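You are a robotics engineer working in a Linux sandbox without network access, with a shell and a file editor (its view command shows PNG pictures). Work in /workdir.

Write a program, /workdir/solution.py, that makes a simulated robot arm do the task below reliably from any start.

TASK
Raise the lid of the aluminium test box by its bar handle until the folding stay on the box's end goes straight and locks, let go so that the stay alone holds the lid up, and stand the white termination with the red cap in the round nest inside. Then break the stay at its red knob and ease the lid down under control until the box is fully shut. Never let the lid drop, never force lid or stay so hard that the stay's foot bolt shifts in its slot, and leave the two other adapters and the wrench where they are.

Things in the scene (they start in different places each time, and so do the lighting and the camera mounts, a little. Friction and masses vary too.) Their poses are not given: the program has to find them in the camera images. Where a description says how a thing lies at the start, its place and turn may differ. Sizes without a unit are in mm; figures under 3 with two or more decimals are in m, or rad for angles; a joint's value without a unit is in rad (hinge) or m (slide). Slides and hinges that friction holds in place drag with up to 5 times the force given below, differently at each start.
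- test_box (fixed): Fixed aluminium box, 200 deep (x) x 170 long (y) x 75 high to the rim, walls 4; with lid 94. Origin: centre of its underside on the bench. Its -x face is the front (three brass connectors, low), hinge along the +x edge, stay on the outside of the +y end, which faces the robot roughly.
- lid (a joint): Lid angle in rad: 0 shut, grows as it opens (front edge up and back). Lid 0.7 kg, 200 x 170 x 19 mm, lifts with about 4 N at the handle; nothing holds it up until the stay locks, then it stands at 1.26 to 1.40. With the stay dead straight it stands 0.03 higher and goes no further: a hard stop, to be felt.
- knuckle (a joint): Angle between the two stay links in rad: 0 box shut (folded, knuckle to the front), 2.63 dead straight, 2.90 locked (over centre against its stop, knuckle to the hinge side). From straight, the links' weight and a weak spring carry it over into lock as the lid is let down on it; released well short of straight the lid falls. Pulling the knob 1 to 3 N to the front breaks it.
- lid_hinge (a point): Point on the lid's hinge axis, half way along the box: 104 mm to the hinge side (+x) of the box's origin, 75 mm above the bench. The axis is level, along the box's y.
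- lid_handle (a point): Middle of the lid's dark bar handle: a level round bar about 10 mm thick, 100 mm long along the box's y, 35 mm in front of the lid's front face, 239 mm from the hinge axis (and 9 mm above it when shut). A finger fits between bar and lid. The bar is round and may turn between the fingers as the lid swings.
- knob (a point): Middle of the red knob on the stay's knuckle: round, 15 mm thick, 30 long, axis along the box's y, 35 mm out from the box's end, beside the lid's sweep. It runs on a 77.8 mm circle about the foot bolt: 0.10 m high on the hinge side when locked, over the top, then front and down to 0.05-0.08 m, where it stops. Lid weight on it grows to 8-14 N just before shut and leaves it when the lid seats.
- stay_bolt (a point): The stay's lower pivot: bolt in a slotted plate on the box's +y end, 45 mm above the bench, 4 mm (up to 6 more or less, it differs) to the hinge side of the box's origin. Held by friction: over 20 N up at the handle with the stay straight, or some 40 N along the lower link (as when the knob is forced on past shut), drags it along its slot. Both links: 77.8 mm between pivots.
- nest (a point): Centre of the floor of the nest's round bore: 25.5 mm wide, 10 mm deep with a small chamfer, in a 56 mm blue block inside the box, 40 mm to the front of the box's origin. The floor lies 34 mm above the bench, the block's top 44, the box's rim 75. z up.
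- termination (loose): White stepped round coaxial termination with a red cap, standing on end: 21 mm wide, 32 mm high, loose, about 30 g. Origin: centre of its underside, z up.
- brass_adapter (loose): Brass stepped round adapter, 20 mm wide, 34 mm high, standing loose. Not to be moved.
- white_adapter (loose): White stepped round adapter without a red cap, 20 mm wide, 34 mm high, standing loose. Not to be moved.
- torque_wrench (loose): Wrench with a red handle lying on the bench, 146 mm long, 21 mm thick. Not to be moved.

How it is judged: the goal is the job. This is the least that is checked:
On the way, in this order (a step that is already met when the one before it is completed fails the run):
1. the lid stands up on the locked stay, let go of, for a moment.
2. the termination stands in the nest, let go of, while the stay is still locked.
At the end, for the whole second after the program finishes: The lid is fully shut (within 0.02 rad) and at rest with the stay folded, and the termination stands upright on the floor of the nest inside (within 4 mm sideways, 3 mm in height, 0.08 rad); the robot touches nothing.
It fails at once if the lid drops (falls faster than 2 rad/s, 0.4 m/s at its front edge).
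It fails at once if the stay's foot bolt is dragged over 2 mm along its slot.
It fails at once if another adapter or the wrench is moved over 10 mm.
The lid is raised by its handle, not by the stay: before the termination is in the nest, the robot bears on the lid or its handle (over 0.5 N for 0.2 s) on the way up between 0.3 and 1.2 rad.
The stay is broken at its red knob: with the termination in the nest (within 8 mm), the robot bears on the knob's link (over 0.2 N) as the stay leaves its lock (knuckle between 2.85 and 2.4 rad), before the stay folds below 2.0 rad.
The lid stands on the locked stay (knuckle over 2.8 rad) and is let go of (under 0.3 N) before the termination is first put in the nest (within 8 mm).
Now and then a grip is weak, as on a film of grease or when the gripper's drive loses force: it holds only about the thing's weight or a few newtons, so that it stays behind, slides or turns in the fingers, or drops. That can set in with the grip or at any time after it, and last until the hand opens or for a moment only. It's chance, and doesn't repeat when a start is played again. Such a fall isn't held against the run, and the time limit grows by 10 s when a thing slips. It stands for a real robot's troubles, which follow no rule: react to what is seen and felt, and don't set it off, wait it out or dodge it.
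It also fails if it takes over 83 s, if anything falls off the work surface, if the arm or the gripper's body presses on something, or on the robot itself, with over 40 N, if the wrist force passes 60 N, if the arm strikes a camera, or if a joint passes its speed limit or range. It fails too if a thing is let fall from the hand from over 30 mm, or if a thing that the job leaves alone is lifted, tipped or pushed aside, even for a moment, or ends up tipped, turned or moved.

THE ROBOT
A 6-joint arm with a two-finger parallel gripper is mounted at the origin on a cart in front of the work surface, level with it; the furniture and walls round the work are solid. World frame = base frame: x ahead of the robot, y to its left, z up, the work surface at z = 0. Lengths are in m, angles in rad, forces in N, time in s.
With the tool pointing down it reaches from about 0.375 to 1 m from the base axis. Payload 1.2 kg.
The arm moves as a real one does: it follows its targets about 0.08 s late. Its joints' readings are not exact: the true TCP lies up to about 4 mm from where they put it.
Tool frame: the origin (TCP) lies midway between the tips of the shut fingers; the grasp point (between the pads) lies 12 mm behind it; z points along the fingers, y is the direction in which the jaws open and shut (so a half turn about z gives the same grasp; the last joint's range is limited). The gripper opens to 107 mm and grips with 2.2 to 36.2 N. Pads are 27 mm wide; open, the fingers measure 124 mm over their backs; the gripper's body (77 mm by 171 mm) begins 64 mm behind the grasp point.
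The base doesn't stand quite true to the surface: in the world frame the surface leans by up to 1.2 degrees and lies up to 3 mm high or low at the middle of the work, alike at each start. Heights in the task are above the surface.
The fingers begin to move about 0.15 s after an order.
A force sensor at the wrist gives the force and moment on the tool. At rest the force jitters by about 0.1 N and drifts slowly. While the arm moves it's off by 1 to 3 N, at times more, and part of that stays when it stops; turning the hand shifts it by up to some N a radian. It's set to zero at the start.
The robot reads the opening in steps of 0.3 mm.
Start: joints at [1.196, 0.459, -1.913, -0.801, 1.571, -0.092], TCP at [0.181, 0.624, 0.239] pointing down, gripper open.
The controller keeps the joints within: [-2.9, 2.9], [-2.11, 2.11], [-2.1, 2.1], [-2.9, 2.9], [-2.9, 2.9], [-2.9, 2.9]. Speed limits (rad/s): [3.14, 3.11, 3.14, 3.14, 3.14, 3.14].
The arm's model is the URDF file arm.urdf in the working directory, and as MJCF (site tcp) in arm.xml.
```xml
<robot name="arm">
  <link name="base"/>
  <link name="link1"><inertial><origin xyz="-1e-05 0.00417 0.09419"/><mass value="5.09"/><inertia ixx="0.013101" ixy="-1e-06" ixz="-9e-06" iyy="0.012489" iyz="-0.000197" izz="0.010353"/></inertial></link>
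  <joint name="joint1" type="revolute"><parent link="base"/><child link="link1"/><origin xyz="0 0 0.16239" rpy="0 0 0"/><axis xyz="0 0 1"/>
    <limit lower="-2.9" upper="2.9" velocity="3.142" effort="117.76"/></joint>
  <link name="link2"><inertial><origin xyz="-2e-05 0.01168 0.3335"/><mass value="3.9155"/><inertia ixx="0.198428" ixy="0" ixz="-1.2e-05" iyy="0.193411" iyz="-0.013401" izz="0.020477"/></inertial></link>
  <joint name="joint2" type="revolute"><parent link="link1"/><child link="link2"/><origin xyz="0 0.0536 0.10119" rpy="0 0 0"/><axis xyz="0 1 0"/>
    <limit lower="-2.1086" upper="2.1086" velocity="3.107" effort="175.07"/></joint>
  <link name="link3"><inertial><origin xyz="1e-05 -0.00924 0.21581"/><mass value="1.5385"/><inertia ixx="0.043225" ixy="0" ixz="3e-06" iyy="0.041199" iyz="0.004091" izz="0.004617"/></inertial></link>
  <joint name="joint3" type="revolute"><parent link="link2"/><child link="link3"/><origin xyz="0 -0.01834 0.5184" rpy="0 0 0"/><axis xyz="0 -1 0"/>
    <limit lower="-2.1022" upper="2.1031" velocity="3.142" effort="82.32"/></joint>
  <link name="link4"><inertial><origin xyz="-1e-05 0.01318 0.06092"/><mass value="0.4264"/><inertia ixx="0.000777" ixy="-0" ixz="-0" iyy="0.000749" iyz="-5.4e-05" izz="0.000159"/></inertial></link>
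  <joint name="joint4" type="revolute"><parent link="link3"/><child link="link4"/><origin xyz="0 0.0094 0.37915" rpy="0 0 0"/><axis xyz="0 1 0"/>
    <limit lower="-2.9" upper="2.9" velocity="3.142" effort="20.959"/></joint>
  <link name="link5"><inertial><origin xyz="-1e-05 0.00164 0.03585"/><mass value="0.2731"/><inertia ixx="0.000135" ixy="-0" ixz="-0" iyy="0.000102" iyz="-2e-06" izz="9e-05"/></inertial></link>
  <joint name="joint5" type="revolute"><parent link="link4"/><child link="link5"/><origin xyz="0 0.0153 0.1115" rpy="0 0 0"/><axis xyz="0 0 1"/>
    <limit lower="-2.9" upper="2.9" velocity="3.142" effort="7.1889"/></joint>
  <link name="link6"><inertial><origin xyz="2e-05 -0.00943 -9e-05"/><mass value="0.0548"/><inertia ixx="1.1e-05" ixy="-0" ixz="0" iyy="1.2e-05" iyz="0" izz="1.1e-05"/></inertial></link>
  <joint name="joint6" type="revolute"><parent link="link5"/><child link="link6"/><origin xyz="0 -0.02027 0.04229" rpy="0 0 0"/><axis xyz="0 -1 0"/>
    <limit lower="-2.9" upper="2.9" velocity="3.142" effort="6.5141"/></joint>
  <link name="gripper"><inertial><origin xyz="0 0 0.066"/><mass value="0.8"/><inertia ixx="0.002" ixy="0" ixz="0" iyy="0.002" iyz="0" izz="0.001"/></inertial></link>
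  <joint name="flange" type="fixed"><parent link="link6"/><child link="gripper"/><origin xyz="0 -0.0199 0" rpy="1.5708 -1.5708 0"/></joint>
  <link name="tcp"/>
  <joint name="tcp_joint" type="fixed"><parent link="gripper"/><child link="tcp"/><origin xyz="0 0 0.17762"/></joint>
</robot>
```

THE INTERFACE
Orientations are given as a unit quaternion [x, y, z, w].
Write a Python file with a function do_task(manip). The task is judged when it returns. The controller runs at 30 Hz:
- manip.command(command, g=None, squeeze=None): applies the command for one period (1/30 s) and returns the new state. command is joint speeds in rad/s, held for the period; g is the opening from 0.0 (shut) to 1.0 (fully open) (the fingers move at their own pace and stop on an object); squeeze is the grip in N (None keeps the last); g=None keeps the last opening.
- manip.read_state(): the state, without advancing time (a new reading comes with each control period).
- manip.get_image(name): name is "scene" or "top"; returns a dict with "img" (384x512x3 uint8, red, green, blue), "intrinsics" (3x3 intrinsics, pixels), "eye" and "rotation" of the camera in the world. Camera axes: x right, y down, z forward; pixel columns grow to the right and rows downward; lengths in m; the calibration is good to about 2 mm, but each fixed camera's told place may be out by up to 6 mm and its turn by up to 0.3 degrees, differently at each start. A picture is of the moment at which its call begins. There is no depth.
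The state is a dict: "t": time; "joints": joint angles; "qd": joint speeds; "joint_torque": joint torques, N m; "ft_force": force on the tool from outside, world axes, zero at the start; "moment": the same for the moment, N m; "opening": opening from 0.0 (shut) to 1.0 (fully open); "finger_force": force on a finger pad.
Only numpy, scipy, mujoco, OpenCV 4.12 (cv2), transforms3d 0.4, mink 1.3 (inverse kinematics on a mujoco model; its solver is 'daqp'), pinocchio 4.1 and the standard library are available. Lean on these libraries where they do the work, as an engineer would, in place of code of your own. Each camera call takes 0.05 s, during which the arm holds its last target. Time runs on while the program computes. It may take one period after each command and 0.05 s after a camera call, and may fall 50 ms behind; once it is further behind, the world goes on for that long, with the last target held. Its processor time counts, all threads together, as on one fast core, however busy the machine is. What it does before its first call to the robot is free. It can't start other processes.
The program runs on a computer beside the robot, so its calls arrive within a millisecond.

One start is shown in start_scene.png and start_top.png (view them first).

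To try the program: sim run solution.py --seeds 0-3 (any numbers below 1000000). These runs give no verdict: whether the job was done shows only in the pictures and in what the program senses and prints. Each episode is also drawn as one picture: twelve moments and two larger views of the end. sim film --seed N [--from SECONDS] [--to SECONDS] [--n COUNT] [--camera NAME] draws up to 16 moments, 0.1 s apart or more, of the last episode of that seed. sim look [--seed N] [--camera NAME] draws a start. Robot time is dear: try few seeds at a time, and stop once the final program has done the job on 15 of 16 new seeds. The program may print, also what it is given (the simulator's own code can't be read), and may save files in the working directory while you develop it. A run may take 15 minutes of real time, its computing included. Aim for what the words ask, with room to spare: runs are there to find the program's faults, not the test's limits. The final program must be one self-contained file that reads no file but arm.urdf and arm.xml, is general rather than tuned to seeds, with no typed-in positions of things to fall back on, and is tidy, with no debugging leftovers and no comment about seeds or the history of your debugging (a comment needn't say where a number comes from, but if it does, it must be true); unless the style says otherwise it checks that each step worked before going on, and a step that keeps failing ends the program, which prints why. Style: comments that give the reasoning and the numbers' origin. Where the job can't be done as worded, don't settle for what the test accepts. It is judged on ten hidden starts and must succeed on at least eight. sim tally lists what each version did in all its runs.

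View /workdir/start_scene.png

View /workdir/start_top.png

```bash
cd /workdir; ls -la; cat arm.xml; sim --help; sim run --help; sim film --help; sim look --help; nproc; python -V
```

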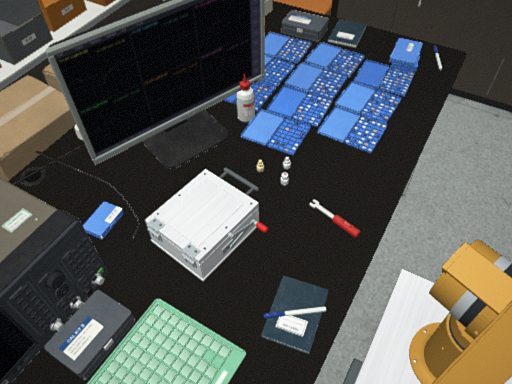

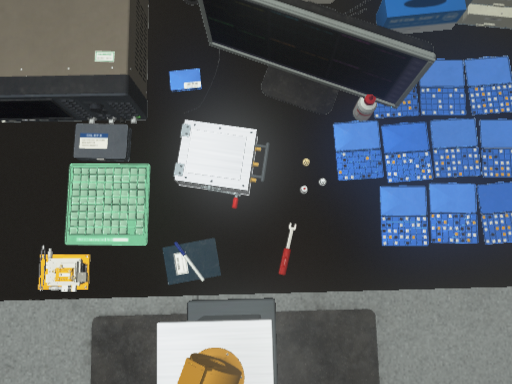

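```text
total 628
drwxr-xr-x  3 agent agent   4096 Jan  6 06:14 .
drwxr-xr-x 23 root  root    4096 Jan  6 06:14 ..
-rw-r--r--  1 agent agent   3038 Jan  1  1970 arm.urdf
-rw-r--r--  1 agent agent   2074 Jan  1  1970 arm.xml
drwxr-xr-x  2 agent agent   4096 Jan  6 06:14 pics
-rw-r--r--  1 agent agent 371400 Jan  1  1970 start_scene.png
-rw-r--r--  1 agent agent 249249 Jan  1  1970 start_top.png
<mujoco model="arm">
  <compiler angle="radian" eulerseq="XYZ"/>
  <worldbody>
    <body name="link1" pos="0 0 0.16239" euler="0 0 0">
      <joint name="joint1" axis="0 0 1" range="-2.9 2.9" armature="2.62"/>
      <inertial pos="-1e-05 0.00417 0.09419" mass="5.09" fullinertia="0.013101 0.012489 0.010353 -1e-06 -9e-06 -0.000197"/>
      <body name="link2" pos="0 0.0536 0.10119" euler="0 0 0">
        <joint name="joint2" axis="0 1 0" range="-2.1086 2.1086" armature="6.61"/>
        <inertial pos="-2e-05 0.01168 0.3335" mass="3.9155" fullinertia="0.198428 0.193411 0.020477 0 -1.2e-05 -0.013401"/>
        <body name="link3" pos="0 -0.01834 0.5184" euler="0 0 0">
          <joint name="joint3" axis="0 -1 0" range="-2.1022 2.1031" armature="0.94"/>
          <inertial pos="1e-05 -0.00924 0.21581" mass="1.5385" fullinertia="0.043225 0.041199 0.004617 0 3e-06 0.004091"/>
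          <body name="link4" pos="0 0.0094 0.37915" euler="0 0 0">
            <joint name="joint4" axis="0 1 0" range="-2.9 2.9" armature="0.122"/>
            <inertial pos="-1e-05 0.01318 0.06092" mass="0.4264" fullinertia="0.000777 0.000749 0.000159 -0 -0 -5.4e-05"/>
            <body name="link5" pos="0 0.0153 0.1115" euler="0 0 0">
              <joint name="joint5" axis="0 0 1" range="-2.9 2.9" armature="0.0224"/>
              <inertial pos="-1e-05 0.00164 0.03585" mass="0.2731" fullinertia="0.000135 0.000102 9e-05 -0 -0 -2e-06"/>
              <body name="link6" pos="0 -0.02027 0.04229" euler="0 0 0">
                <joint name="joint6" axis="0 -1 0" range="-2.9 2.9" armature="0.013"/>
                <inertial pos="2e-05 -0.00943 -9e-05" mass="0.0548" fullinertia="1.1e-05 1.2e-05 1.1e-05 -0 0 0"/>
                <body name="gripper" pos="0 -0.0199 0" euler="1.5708 -1.5708 0">
                  <inertial pos="0 0 0.066" mass="0.8" diaginertia="0.002 0.002 0.001"/>
                  <site name="tcp" pos="0 0 0.17762"/>
                </body>
              </body>
            </body>
          </body>
        </body>
      </body>
    </body>
  </worldbody>
</mujoco>usage: sim [-h] {run,look,film,tally} ...

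positional arguments:
  {run,look,film,tally}

options:
  -h, --help            show this help message and exit
usage: sim run [-h] [--seeds SEEDS] [--film] program

positional arguments:
  program

options:
  -h, --help     show this help message and exit
  --seeds SEEDS
  --film
usage: sim film [-h] [--seed SEED] [--from START] [--to STOP] [--n N]
                [--camera CAMERA]

options:
  -h, --help       show this help message and exit
  --seed SEED
  --from START
  --to STOP
  --n N
  --camera CAMERA
usage: sim look [-h] [--seed SEED] [--camera CAMERA]

options:
  -h, --help       show this help message and exit
  --seed SEED
  --camera CAMERA
4
Python 3.13.15
```

```bash
cd /workdir; mkdir -p data; cat > grab.py <<'E'
import numpy as np, pickle, os, time
def do_task(manip):
    s=manip.read_state()
    d={n:[manip.get_image(n) for _ in range(3)] for n in ("scene","top")}
    d['s']=s
    k=int(abs(d['top'][0]['eye'][0])*1e7)
    pickle.dump(d,open(f'/workdir/data/g_{k}.pkl','wb'))
    print(k,s)
    for n in ("scene","top"):
        print({a:np.round(b,4).tolist() for a,b in d[n][0].items() if a!='img'})
E
time sim run grab.py --seeds 0-7; ls data pics; sim look --seed 1; sim tally
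```

```text
seed 0: ran (1.6 s)
  peaks (forces smoothed over 0.04 s; joint_speed as a share of its limit): {'wrist_N': 0.02, 'joint_speed': 0.0}
  printed:
    3360315 {'t': 0.0, 'joints': array([ 1.19558943,  0.45851101, -1.91325768, -0.80003254,  1.57080434,
           -0.092439  ]), 'qd': array([ 1.61775419e-03, -1.34641472e-03, -2.99141442e-03, -2.05128159e-03,
           -3.18125890e-03, -9.41722079e-05]), 'joint_torque': array([-1.90899486e-01, -2.29135882e+01,  8.31387630e+00, -1.97478626e+00,
           -8.83149349e-03,  4.62086371e-03]), 'ft_force': array([0., 0., 0.]), 'moment': array([-5.36676866e-05, -7.55121496e-04,  4.56780846e-04]), 'finger_force': 0.0, 'opening': 1.0011052828774825}
    {'intrinsics': [[450.7632, 0.0, 258.3654], [0.0, 450.7632, 193.7551], [0.0, 0.0, 1.0]], 'eye': [0.1845, 0.4669, 0.8909], 'rotation': [-0.204, 0.9177, -0.333, 0.0732]}
    {'intrinsics': [[503.0931, 0.0, 257.4048], [0.0, 503.0931, 195.0407], [0.0, 0.0, 1.0]], 'eye': [0.336, -0.0986, 1.396], 'rotation': [0.707, -0.7043, 0.0505, -0.0393]}
seed 1: ran (1.6 s)
  peaks (forces smoothed over 0.04 s; joint_speed as a share of its limit): {'wrist_N': 0.02, 'joint_speed': 0.0}
  printed:
    3357531 {'t': 0.0, 'joints': array([ 1.19560751,  0.45852758, -1.91328289, -0.80005053,  1.57080945,
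           -0.09239119]), 'qd': array([-0.00080017,  0.00035806, -0.00247571, -0.00074158,  0.00354708,
            0.0029567 ]), 'joint_torque': array([-1.88352207e-01, -2.29289916e+01,  8.31969007e+00, -1.97304181e+00,
            4.14887199e-03,  1.08609999e-02]), 'ft_force': array([0., 0., 0.]), 'moment': array([0.00875229, 0.00583452, 0.00329796]), 'finger_force': 0.0, 'opening': 1.0011052828774825}
    {'intrinsics': [[450.7632, 0.0, 258.3654], [0.0, 450.7632, 193.7551], [0.0, 0.0, 1.0]], 'eye': [0.2007, 0.4853, 0.8931], 'rotation': [-0.234, 0.9111, -0.3304, 0.0774]}
    {'intrinsics': [[503.0931, 0.0, 257.4048], [0.0, 503.0931, 195.0407], [0.0, 0.0, 1.0]], 'eye': [0.3358, -0.1094, 1.3917], 'rotation': [-0.6997, 0.7125, -0.0433, 0.0294]}
seed 2: ran (1.6 s)
  peaks (forces smoothed over 0.04 s; joint_speed as a share of its limit): {'wrist_N': 0.02, 'joint_speed': 0.0}
  printed:
    3223850 {'t': 0.0, 'joints': array([ 1.19563184,  0.45852819, -1.91327126, -0.80003423,  1.57078978,
           -0.09237669]), 'qd': array([-0.0012362 , -0.001825  ,  0.00273359,  0.00066549,  0.00185285,
           -0.00266518]), 'joint_torque': array([-1.90857288e-01, -2.29393459e+01,  8.31341725e+00, -1.97502043e+00,
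           -7.76563135e-03, -8.53918672e-03]), 'ft_force': array([0., 0., 0.]), 'moment': array([-0.00013436,  0.00127152,  0.00095884]), 'finger_force': 0.0, 'opening': 1.0011052828774825}
    {'intrinsics': [[450.7632, 0.0, 258.3654], [0.0, 450.7632, 193.7551], [0.0, 0.0, 1.0]], 'eye': [0.18, 0.4667, 0.8996], 'rotation': [-0.2284, 0.9127, -0.3309, 0.0728]}
    {'intrinsics': [[503.0931, 0.0, 257.4048], [0.0, 503.0931, 195.0407], [0.0, 0.0, 1.0]], 'eye': [0.3224, -0.1165, 1.4209], 'rotation': [-0.6955, 0.7158, -0.047, 0.0403]}
seed 3: ran (1.6 s)
  peaks (forces smoothed over 0.04 s; joint_speed as a share of its limit): {'wrist_N': 0.02, 'joint_speed': 0.0}
  printed:
    3375711 {'t': 0.0, 'joints': array([ 1.19561431,  0.45852494, -1.91328931, -0.80003628,  1.57083378,
           -0.09240072]), 'qd': array([-0.00181203,  0.00148869,  0.00089274,  0.00136151, -0.00095653,
           -0.00184408]), 'joint_torque': array([-2.00688747e-01, -2.29567422e+01,  8.31077091e+00, -1.96184197e+00,
           -2.22256709e-03, -1.76227950e-03]), 'ft_force': array([0., 0., 0.]), 'moment': array([-0.00689019,  0.00107919,  0.00525257]), 'finger_force': 0.0, 'opening': 1.0011052828774825}
    {'intrinsics': [[450.7632, 0.0, 258.3654], [0.0, 450.7632, 193.7551], [0.0, 0.0, 1.0]], 'eye': [0.1896, 0.4784, 0.9035], 'rotation': [-0.2386, 0.9103, -0.3311, 0.0694]}
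    {'intrinsics': [[503.0931, 0.0, 257.4048], [0.0, 503.0931, 195.0407], [0.0, 0.0, 1.0]], 'eye': [0.3376, -0.117, 1.4156], 'rotation': [-0.7018, 0.7102, -0.0428, 0.0351]}
seed 4: ran (1.6 s)
  peaks (forces smoothed over 0.04 s; joint_speed as a share of its limit): {'wrist_N': 0.02, 'joint_speed': 0.0}
  printed:
    3375942 {'t': 0.0, 'joints': array([ 1.19561177,  0.45852834, -1.91327636, -0.80002179,  1.57081322,
           -0.09240195]), 'qd': array([-0.00051286,  0.00056966, -0.00048444, -0.0021568 , -0.00187961,
            0.00073755]), 'joint_torque': array([-1.92905841e-01, -2.29484600e+01,  8.31071830e+00, -1.97036220e+00,
           -1.82707056e-02, -6.50572728e-03]), 'ft_force': array([0., 0., 0.]), 'moment': array([ 0.00122227, -0.00228604,  0.01069757]), 'finger_force': 0.0, 'opening': 1.0011052828774825}
    {'intrinsics': [[450.7632, 0.0, 258.3654], [0.0, 450.7632, 193.7551], [0.0, 0.0, 1.0]], 'eye': [0.1957, 0.49, 0.9145], 'rotation': [-0.2277, 0.9127, -0.3321, 0.0696]}
    {'intrinsics': [[503.0931, 0.0, 257.4048], [0.0, 503.0931, 195.0407], [0.0, 0.0, 1.0]], 'eye': [0.3376, -0.1102, 1.3882], 'rotation': [-0.6946, 0.7164, -0.0531, 0.0391]}
seed 5: ran (1.6 s)
  peaks (forces smoothed over 0.04 s; joint_speed as a share of its limit): {'wrist_N': 0.02, 'joint_speed': 0.0}
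  printed:
    3113742 {'t': 0.0, 'joints': array([ 1.19561567,  0.45850917, -1.91328106, -0.80006385,  1.57081665,
           -0.09242466]), 'qd': array([ 0.0008194 ,  0.00343184, -0.00119456, -0.00371683,  0.00081183,
           -0.00014915]), 'joint_torque': array([-1.91743939e-01, -2.29699889e+01,  8.29895280e+00, -1.96494812e+00,
           -2.14234155e-02,  5.39098577e-03]), 'ft_force': array([0., 0., 0.]), 'moment': array([-0.01029524, -0.00362095, -0.00087833]), 'finger_force': 0.0, 'opening': 1.0011052828774825}
    {'intrinsics': [[450.7632, 0.0, 258.3654], [0.0, 450.7632, 193.7551], [0.0, 0.0, 1.0]], 'eye': [0.1896, 0.4949, 0.8929], 'rotation': [-0.232, 0.9062, -0.3438, 0.082]}
    {'intrinsics': [[503.0931, 0.0, 257.4048], [0.0, 503.0931, 195.0407], [0.0, 0.0, 1.0]], 'eye': [0.3114, -0.1102, 1.42], 'rotation': [-0.6987, 0.7121, -0.0542, 0.0422]}
seed 6: ran (1.6 s)
  peaks (forces smoothed over 0.04 s; joint_speed as a share of its limit): {'wrist_N': 0.02, 'joint_speed': 0.0}
  printed:
    3192299 {'t': 0.0, 'joints': array([ 1.19558781,  0.4585062 , -1.91328172, -0.80004404,  1.57078378,
           -0.09237981]), 'qd': array([-0.00202092,  0.00275629,  0.00076769, -0.00243288, -0.00138597,
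            0.00099841]), 'joint_torque': array([-1.96558502e-01, -2.29496998e+01,  8.31264005e+00, -1.95935422e+00,
            3.47623650e-03,  5.17482229e-03]), 'ft_force': array([0., 0., 0.]), 'moment': array([ 0.00127338, -0.00688974,  0.00475073]), 'finger_force': 0.0, 'opening': 1.0011052828774825}
    {'intrinsics': [[450.7632, 0.0, 258.3654], [0.0, 450.7632, 193.7551], [0.0, 0.0, 1.0]], 'eye': [0.2024, 0.4957, 0.9163], 'rotation': [-0.2136, 0.9148, -0.334, 0.0777]}
    {'intrinsics': [[503.0931, 0.0, 257.4048], [0.0, 503.0931, 195.0407], [0.0, 0.0, 1.0]], 'eye': [0.3192, -0.1282, 1.4173], 'rotation': [0.7148, -0.6968, 0.0462, -0.0386]}
seed 7: ran (1.6 s)
  peaks (forces smoothed over 0.04 s; joint_speed as a share of its limit): {'wrist_N': 0.02, 'joint_speed': 0.0}
  printed:
    3364202 {'t': 0.0, 'joints': array([ 1.19559443,  0.45852895, -1.91328557, -0.80007079,  1.57081337,
           -0.09241881]), 'qd': array([-0.001525  , -0.00012623,  0.00069484, -0.00028117,  0.00263349,
           -0.0021153 ]), 'joint_torque': array([-1.93210852e-01, -2.29364560e+01,  8.30311911e+00, -1.94815183e+00,
           -1.67662950e-02, -1.64135333e-02]), 'ft_force': array([0., 0., 0.]), 'moment': array([ 0.00811904, -0.00282995, -0.00749634]), 'finger_force': 0.0, 'opening': 1.0011052828774825}
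    {'intrinsics': [[450.7632, 0.0, 258.3654], [0.0, 450.7632, 193.7551], [0.0, 0.0, 1.0]], 'eye': [0.1713, 0.4735, 0.8893], 'rotation': [-0.2314, 0.9055, -0.3459, 0.0831]}
    {'intrinsics': [[503.0931, 0.0, 257.4048], [0.0, 503.0931, 195.0407], [0.0, 0.0, 1.0]], 'eye': [0.3364, -0.0992, 1.3872], 'rotation': [-0.7017, 0.7101, -0.0533, 0.0235]}
8 run
data:
g_3113742.pkl
g_3192299.pkl
g_3223850.pkl
g_3357531.pkl
g_3360315.pkl
g_3364202.pkl
g_3375711.pkl
g_3375942.pkl

pics:
picture: /workdir/pics/look_1.png
version 1, grab.py: 8 runs, on seeds 0-7; peak wrist force 0 N, highest fall 0 mm, largest shift of a thing to be left alone 0 mm
The program as it stands hasn't run.

real	0m33.423s
user	0m0.081s
sys	0m0.027s
```

```bash
cd /workdir; i=0; for k in 3360315 3357531 3223850 3375711 3375942 3113742 3192299 3364202; do mv data/g_$k.pkl data/s$i.pkl; i=$((i+1)); done
cat > v.py <<'E'
import pickle,cv2,numpy as np
T=[];S=[]
for i in range(8):
    d=pickle.load(open(f'data/s{i}.pkl','rb'))
    T.append(cv2.resize(d['top'][0]['img'][70:290,130:380],None,fx=2,fy=2,interpolation=cv2.INTER_CUBIC))
    S.append(cv2.resize(d['scene'][0]['img'][90:310,120:370],None,fx=2,fy=2,interpolation=cv2.INTER_CUBIC))
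for n,X in (('T',T),('S',S)):
    cv2.imwrite(f'pics/{n}.png',np.vstack([np.hstack(X[:4]),np.hstack(X[4:])])[...,::-1])
d=pickle.load(open(f'data/s0.pkl','rb'))
print([np.std(d[n][0]['img'].astype(float)-d[n][1]['img']) for n in ('top','scene')])
a=cv2.resize(d['top'][0]['img'][100:230,160:350],None,fx=6,fy=6,interpolation=cv2.INTER_NEAREST)
b=cv2.resize(d['scene'][0]['img'][140:290,130:320],None,fx=6,fy=6,interpolation=cv2.INTER_NEAREST)
cv2.imwrite('pics/Z.png',np.vstack([a,b])[...,::-1])
E
python v.py
```

View /workdir/pics/T.png

View /workdir/pics/S.png

View /workdir/pics/Z.png

```text
[np.float64(0.9544958192063092), np.float64(3.387952412424988)]
```

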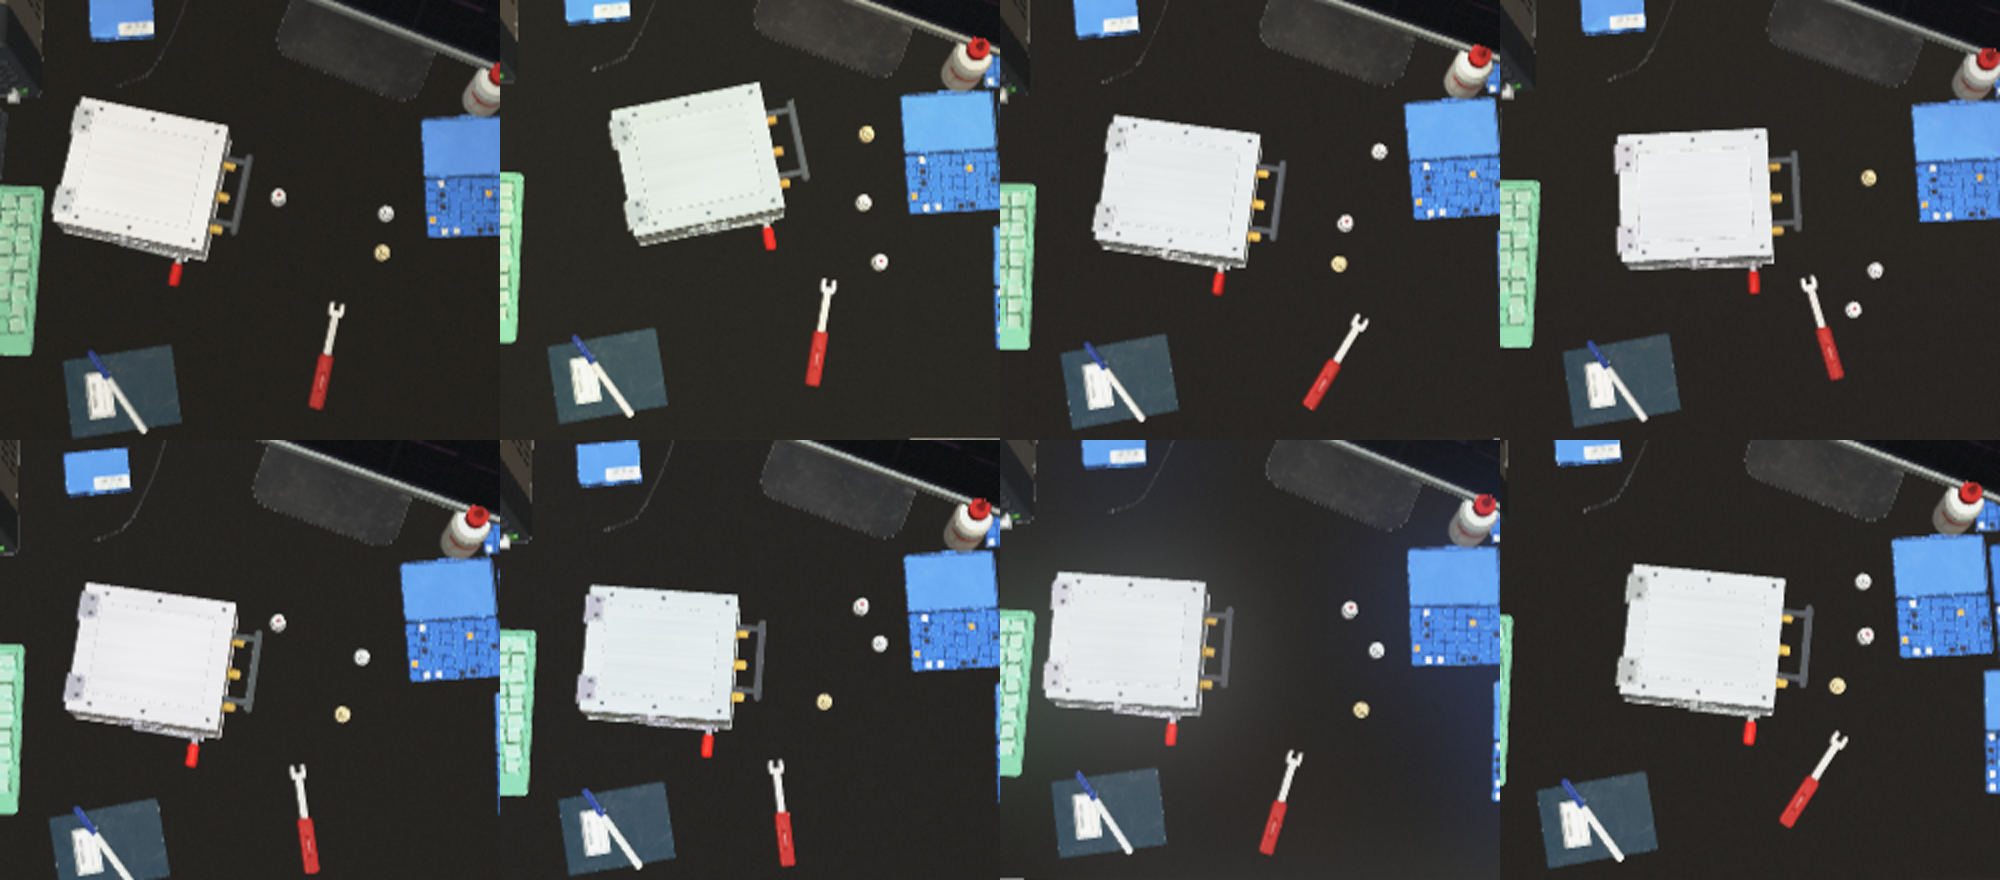

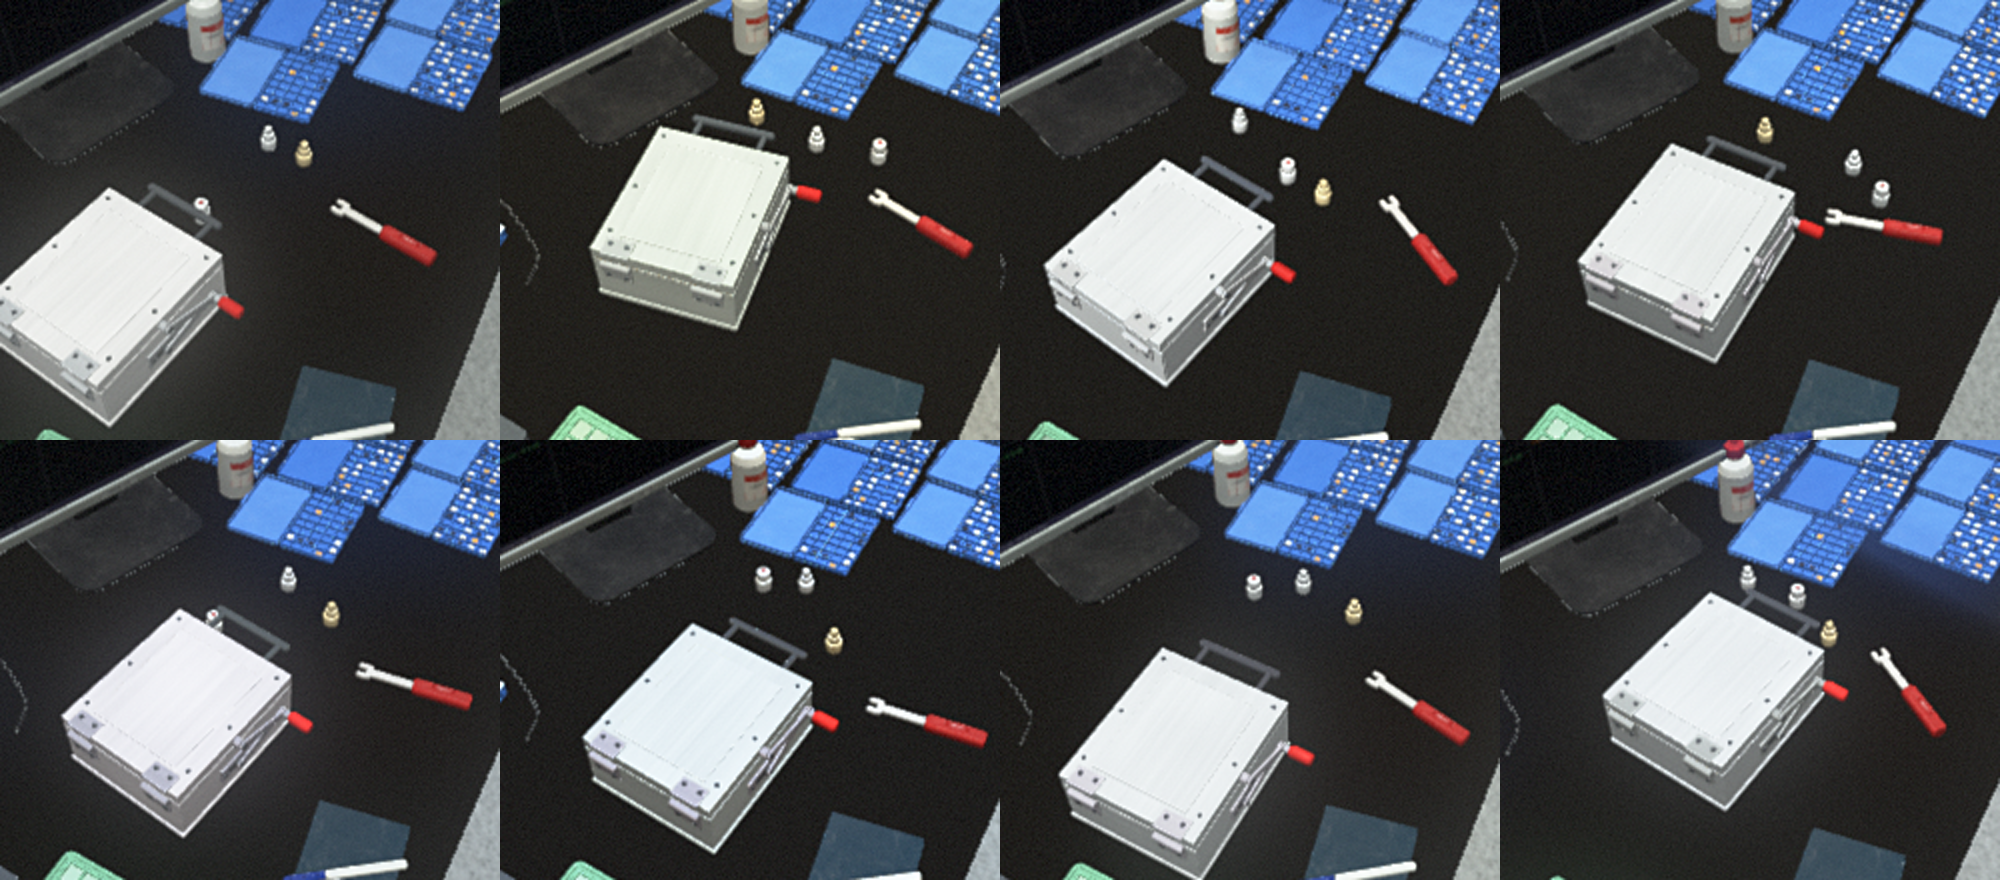

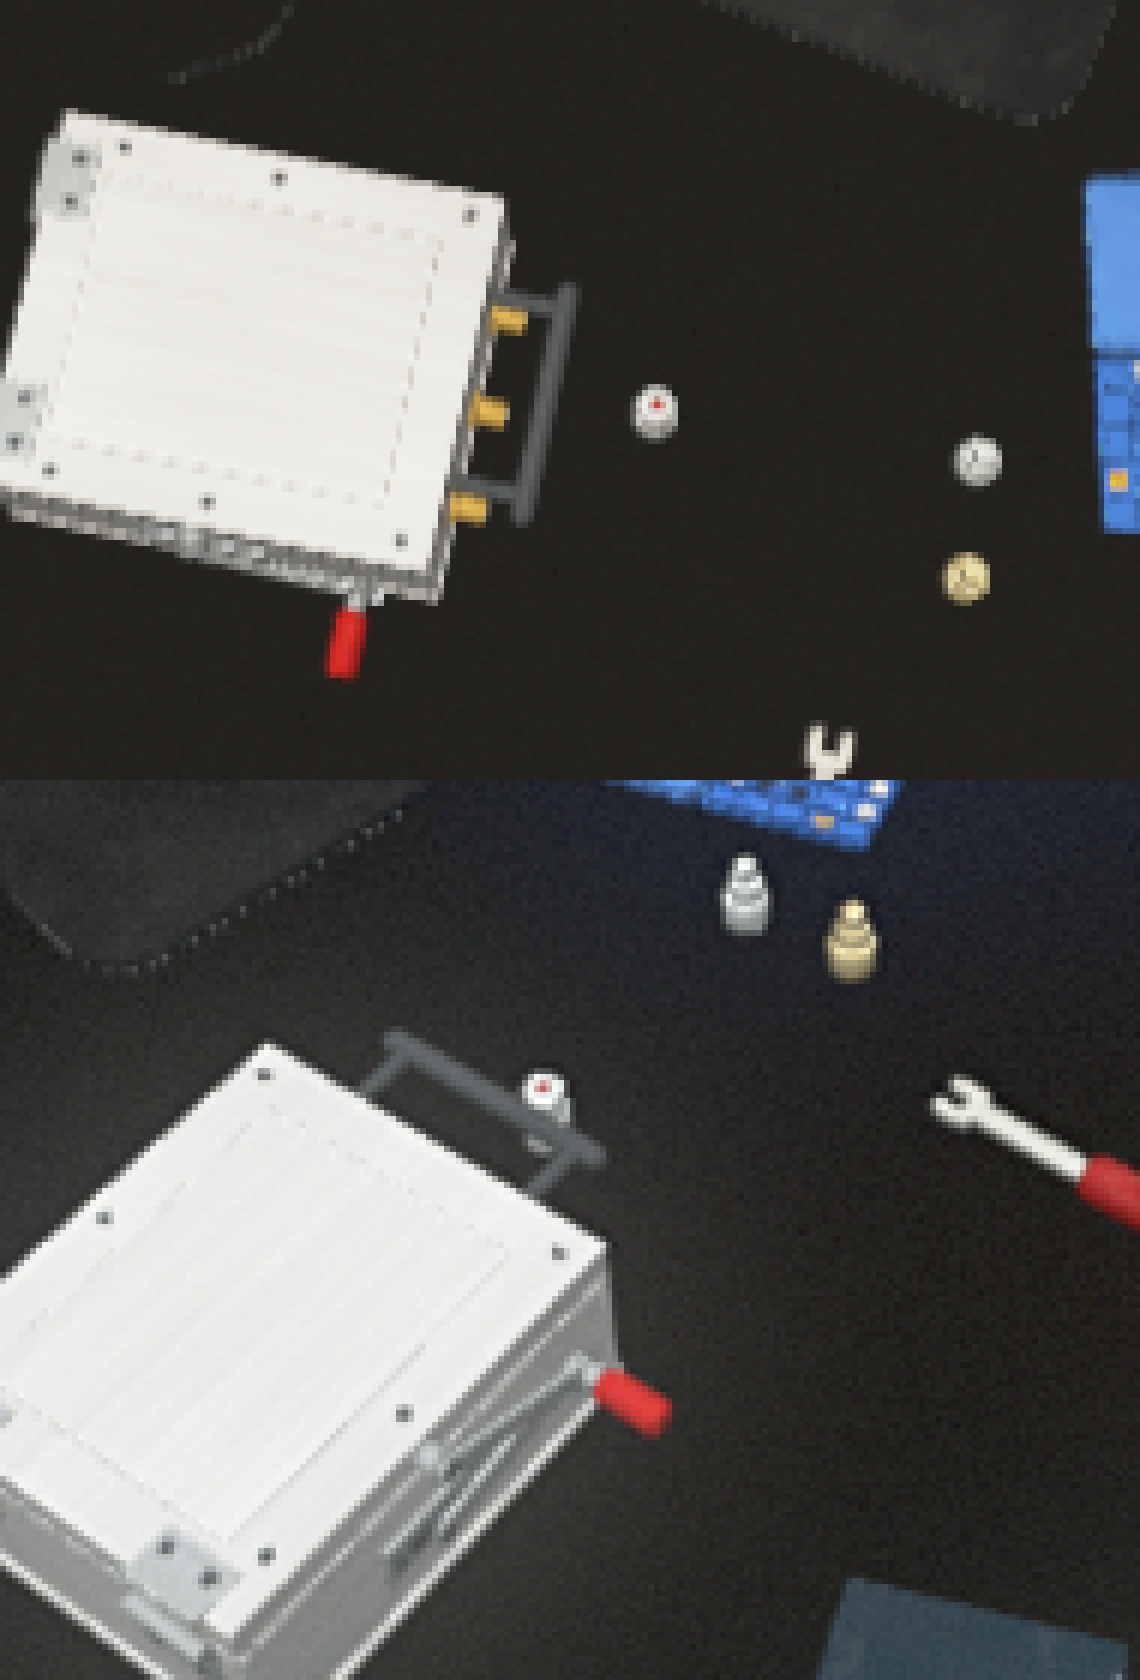

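```bash
cd /workdir; cat > v2.py <<'E'
import pickle,cv2,numpy as np
from scipy.spatial.transform import Rotation as R
def proj(c,P):
    p=(np.asarray(P)-c['eye'])@R.from_quat(c['rotation']).as_matrix()
    p=p@np.array(c['intrinsics']).T
    return p[...,:2]/p[...,2:]
out=[]
for i in (0,1):
    d=pickle.load(open(f'data/s{i}.pkl','rb'))
    row=[]
    for n in ('top','scene'):
        c=d[n][0]
        im=cv2.resize(np.mean([x['img'] for x in d[n]],0).astype(np.uint8),None,fx=2,fy=2,interpolation=cv2.INTER_CUBIC)
        im=(255*(im/255.)**.7).astype(np.uint8)
        for x in np.arange(.3,1.01,.1):
            for y in np.arange(-.5,.71,.1):
                u=proj(c,[x,y,0])*2+.5
                cv2.circle(im,tuple(np.round(u).astype(int)),2,(255,255,0) if abs(y)>.01 and abs(x-.5)>.01 else (255,0,255),-1)
        row.append(im)
    out.append(np.hstack(row))
cv2.imwrite('pics/G.png',np.vstack(out)[...,::-1])
E
python v2.py
```

View /workdir/pics/G.png

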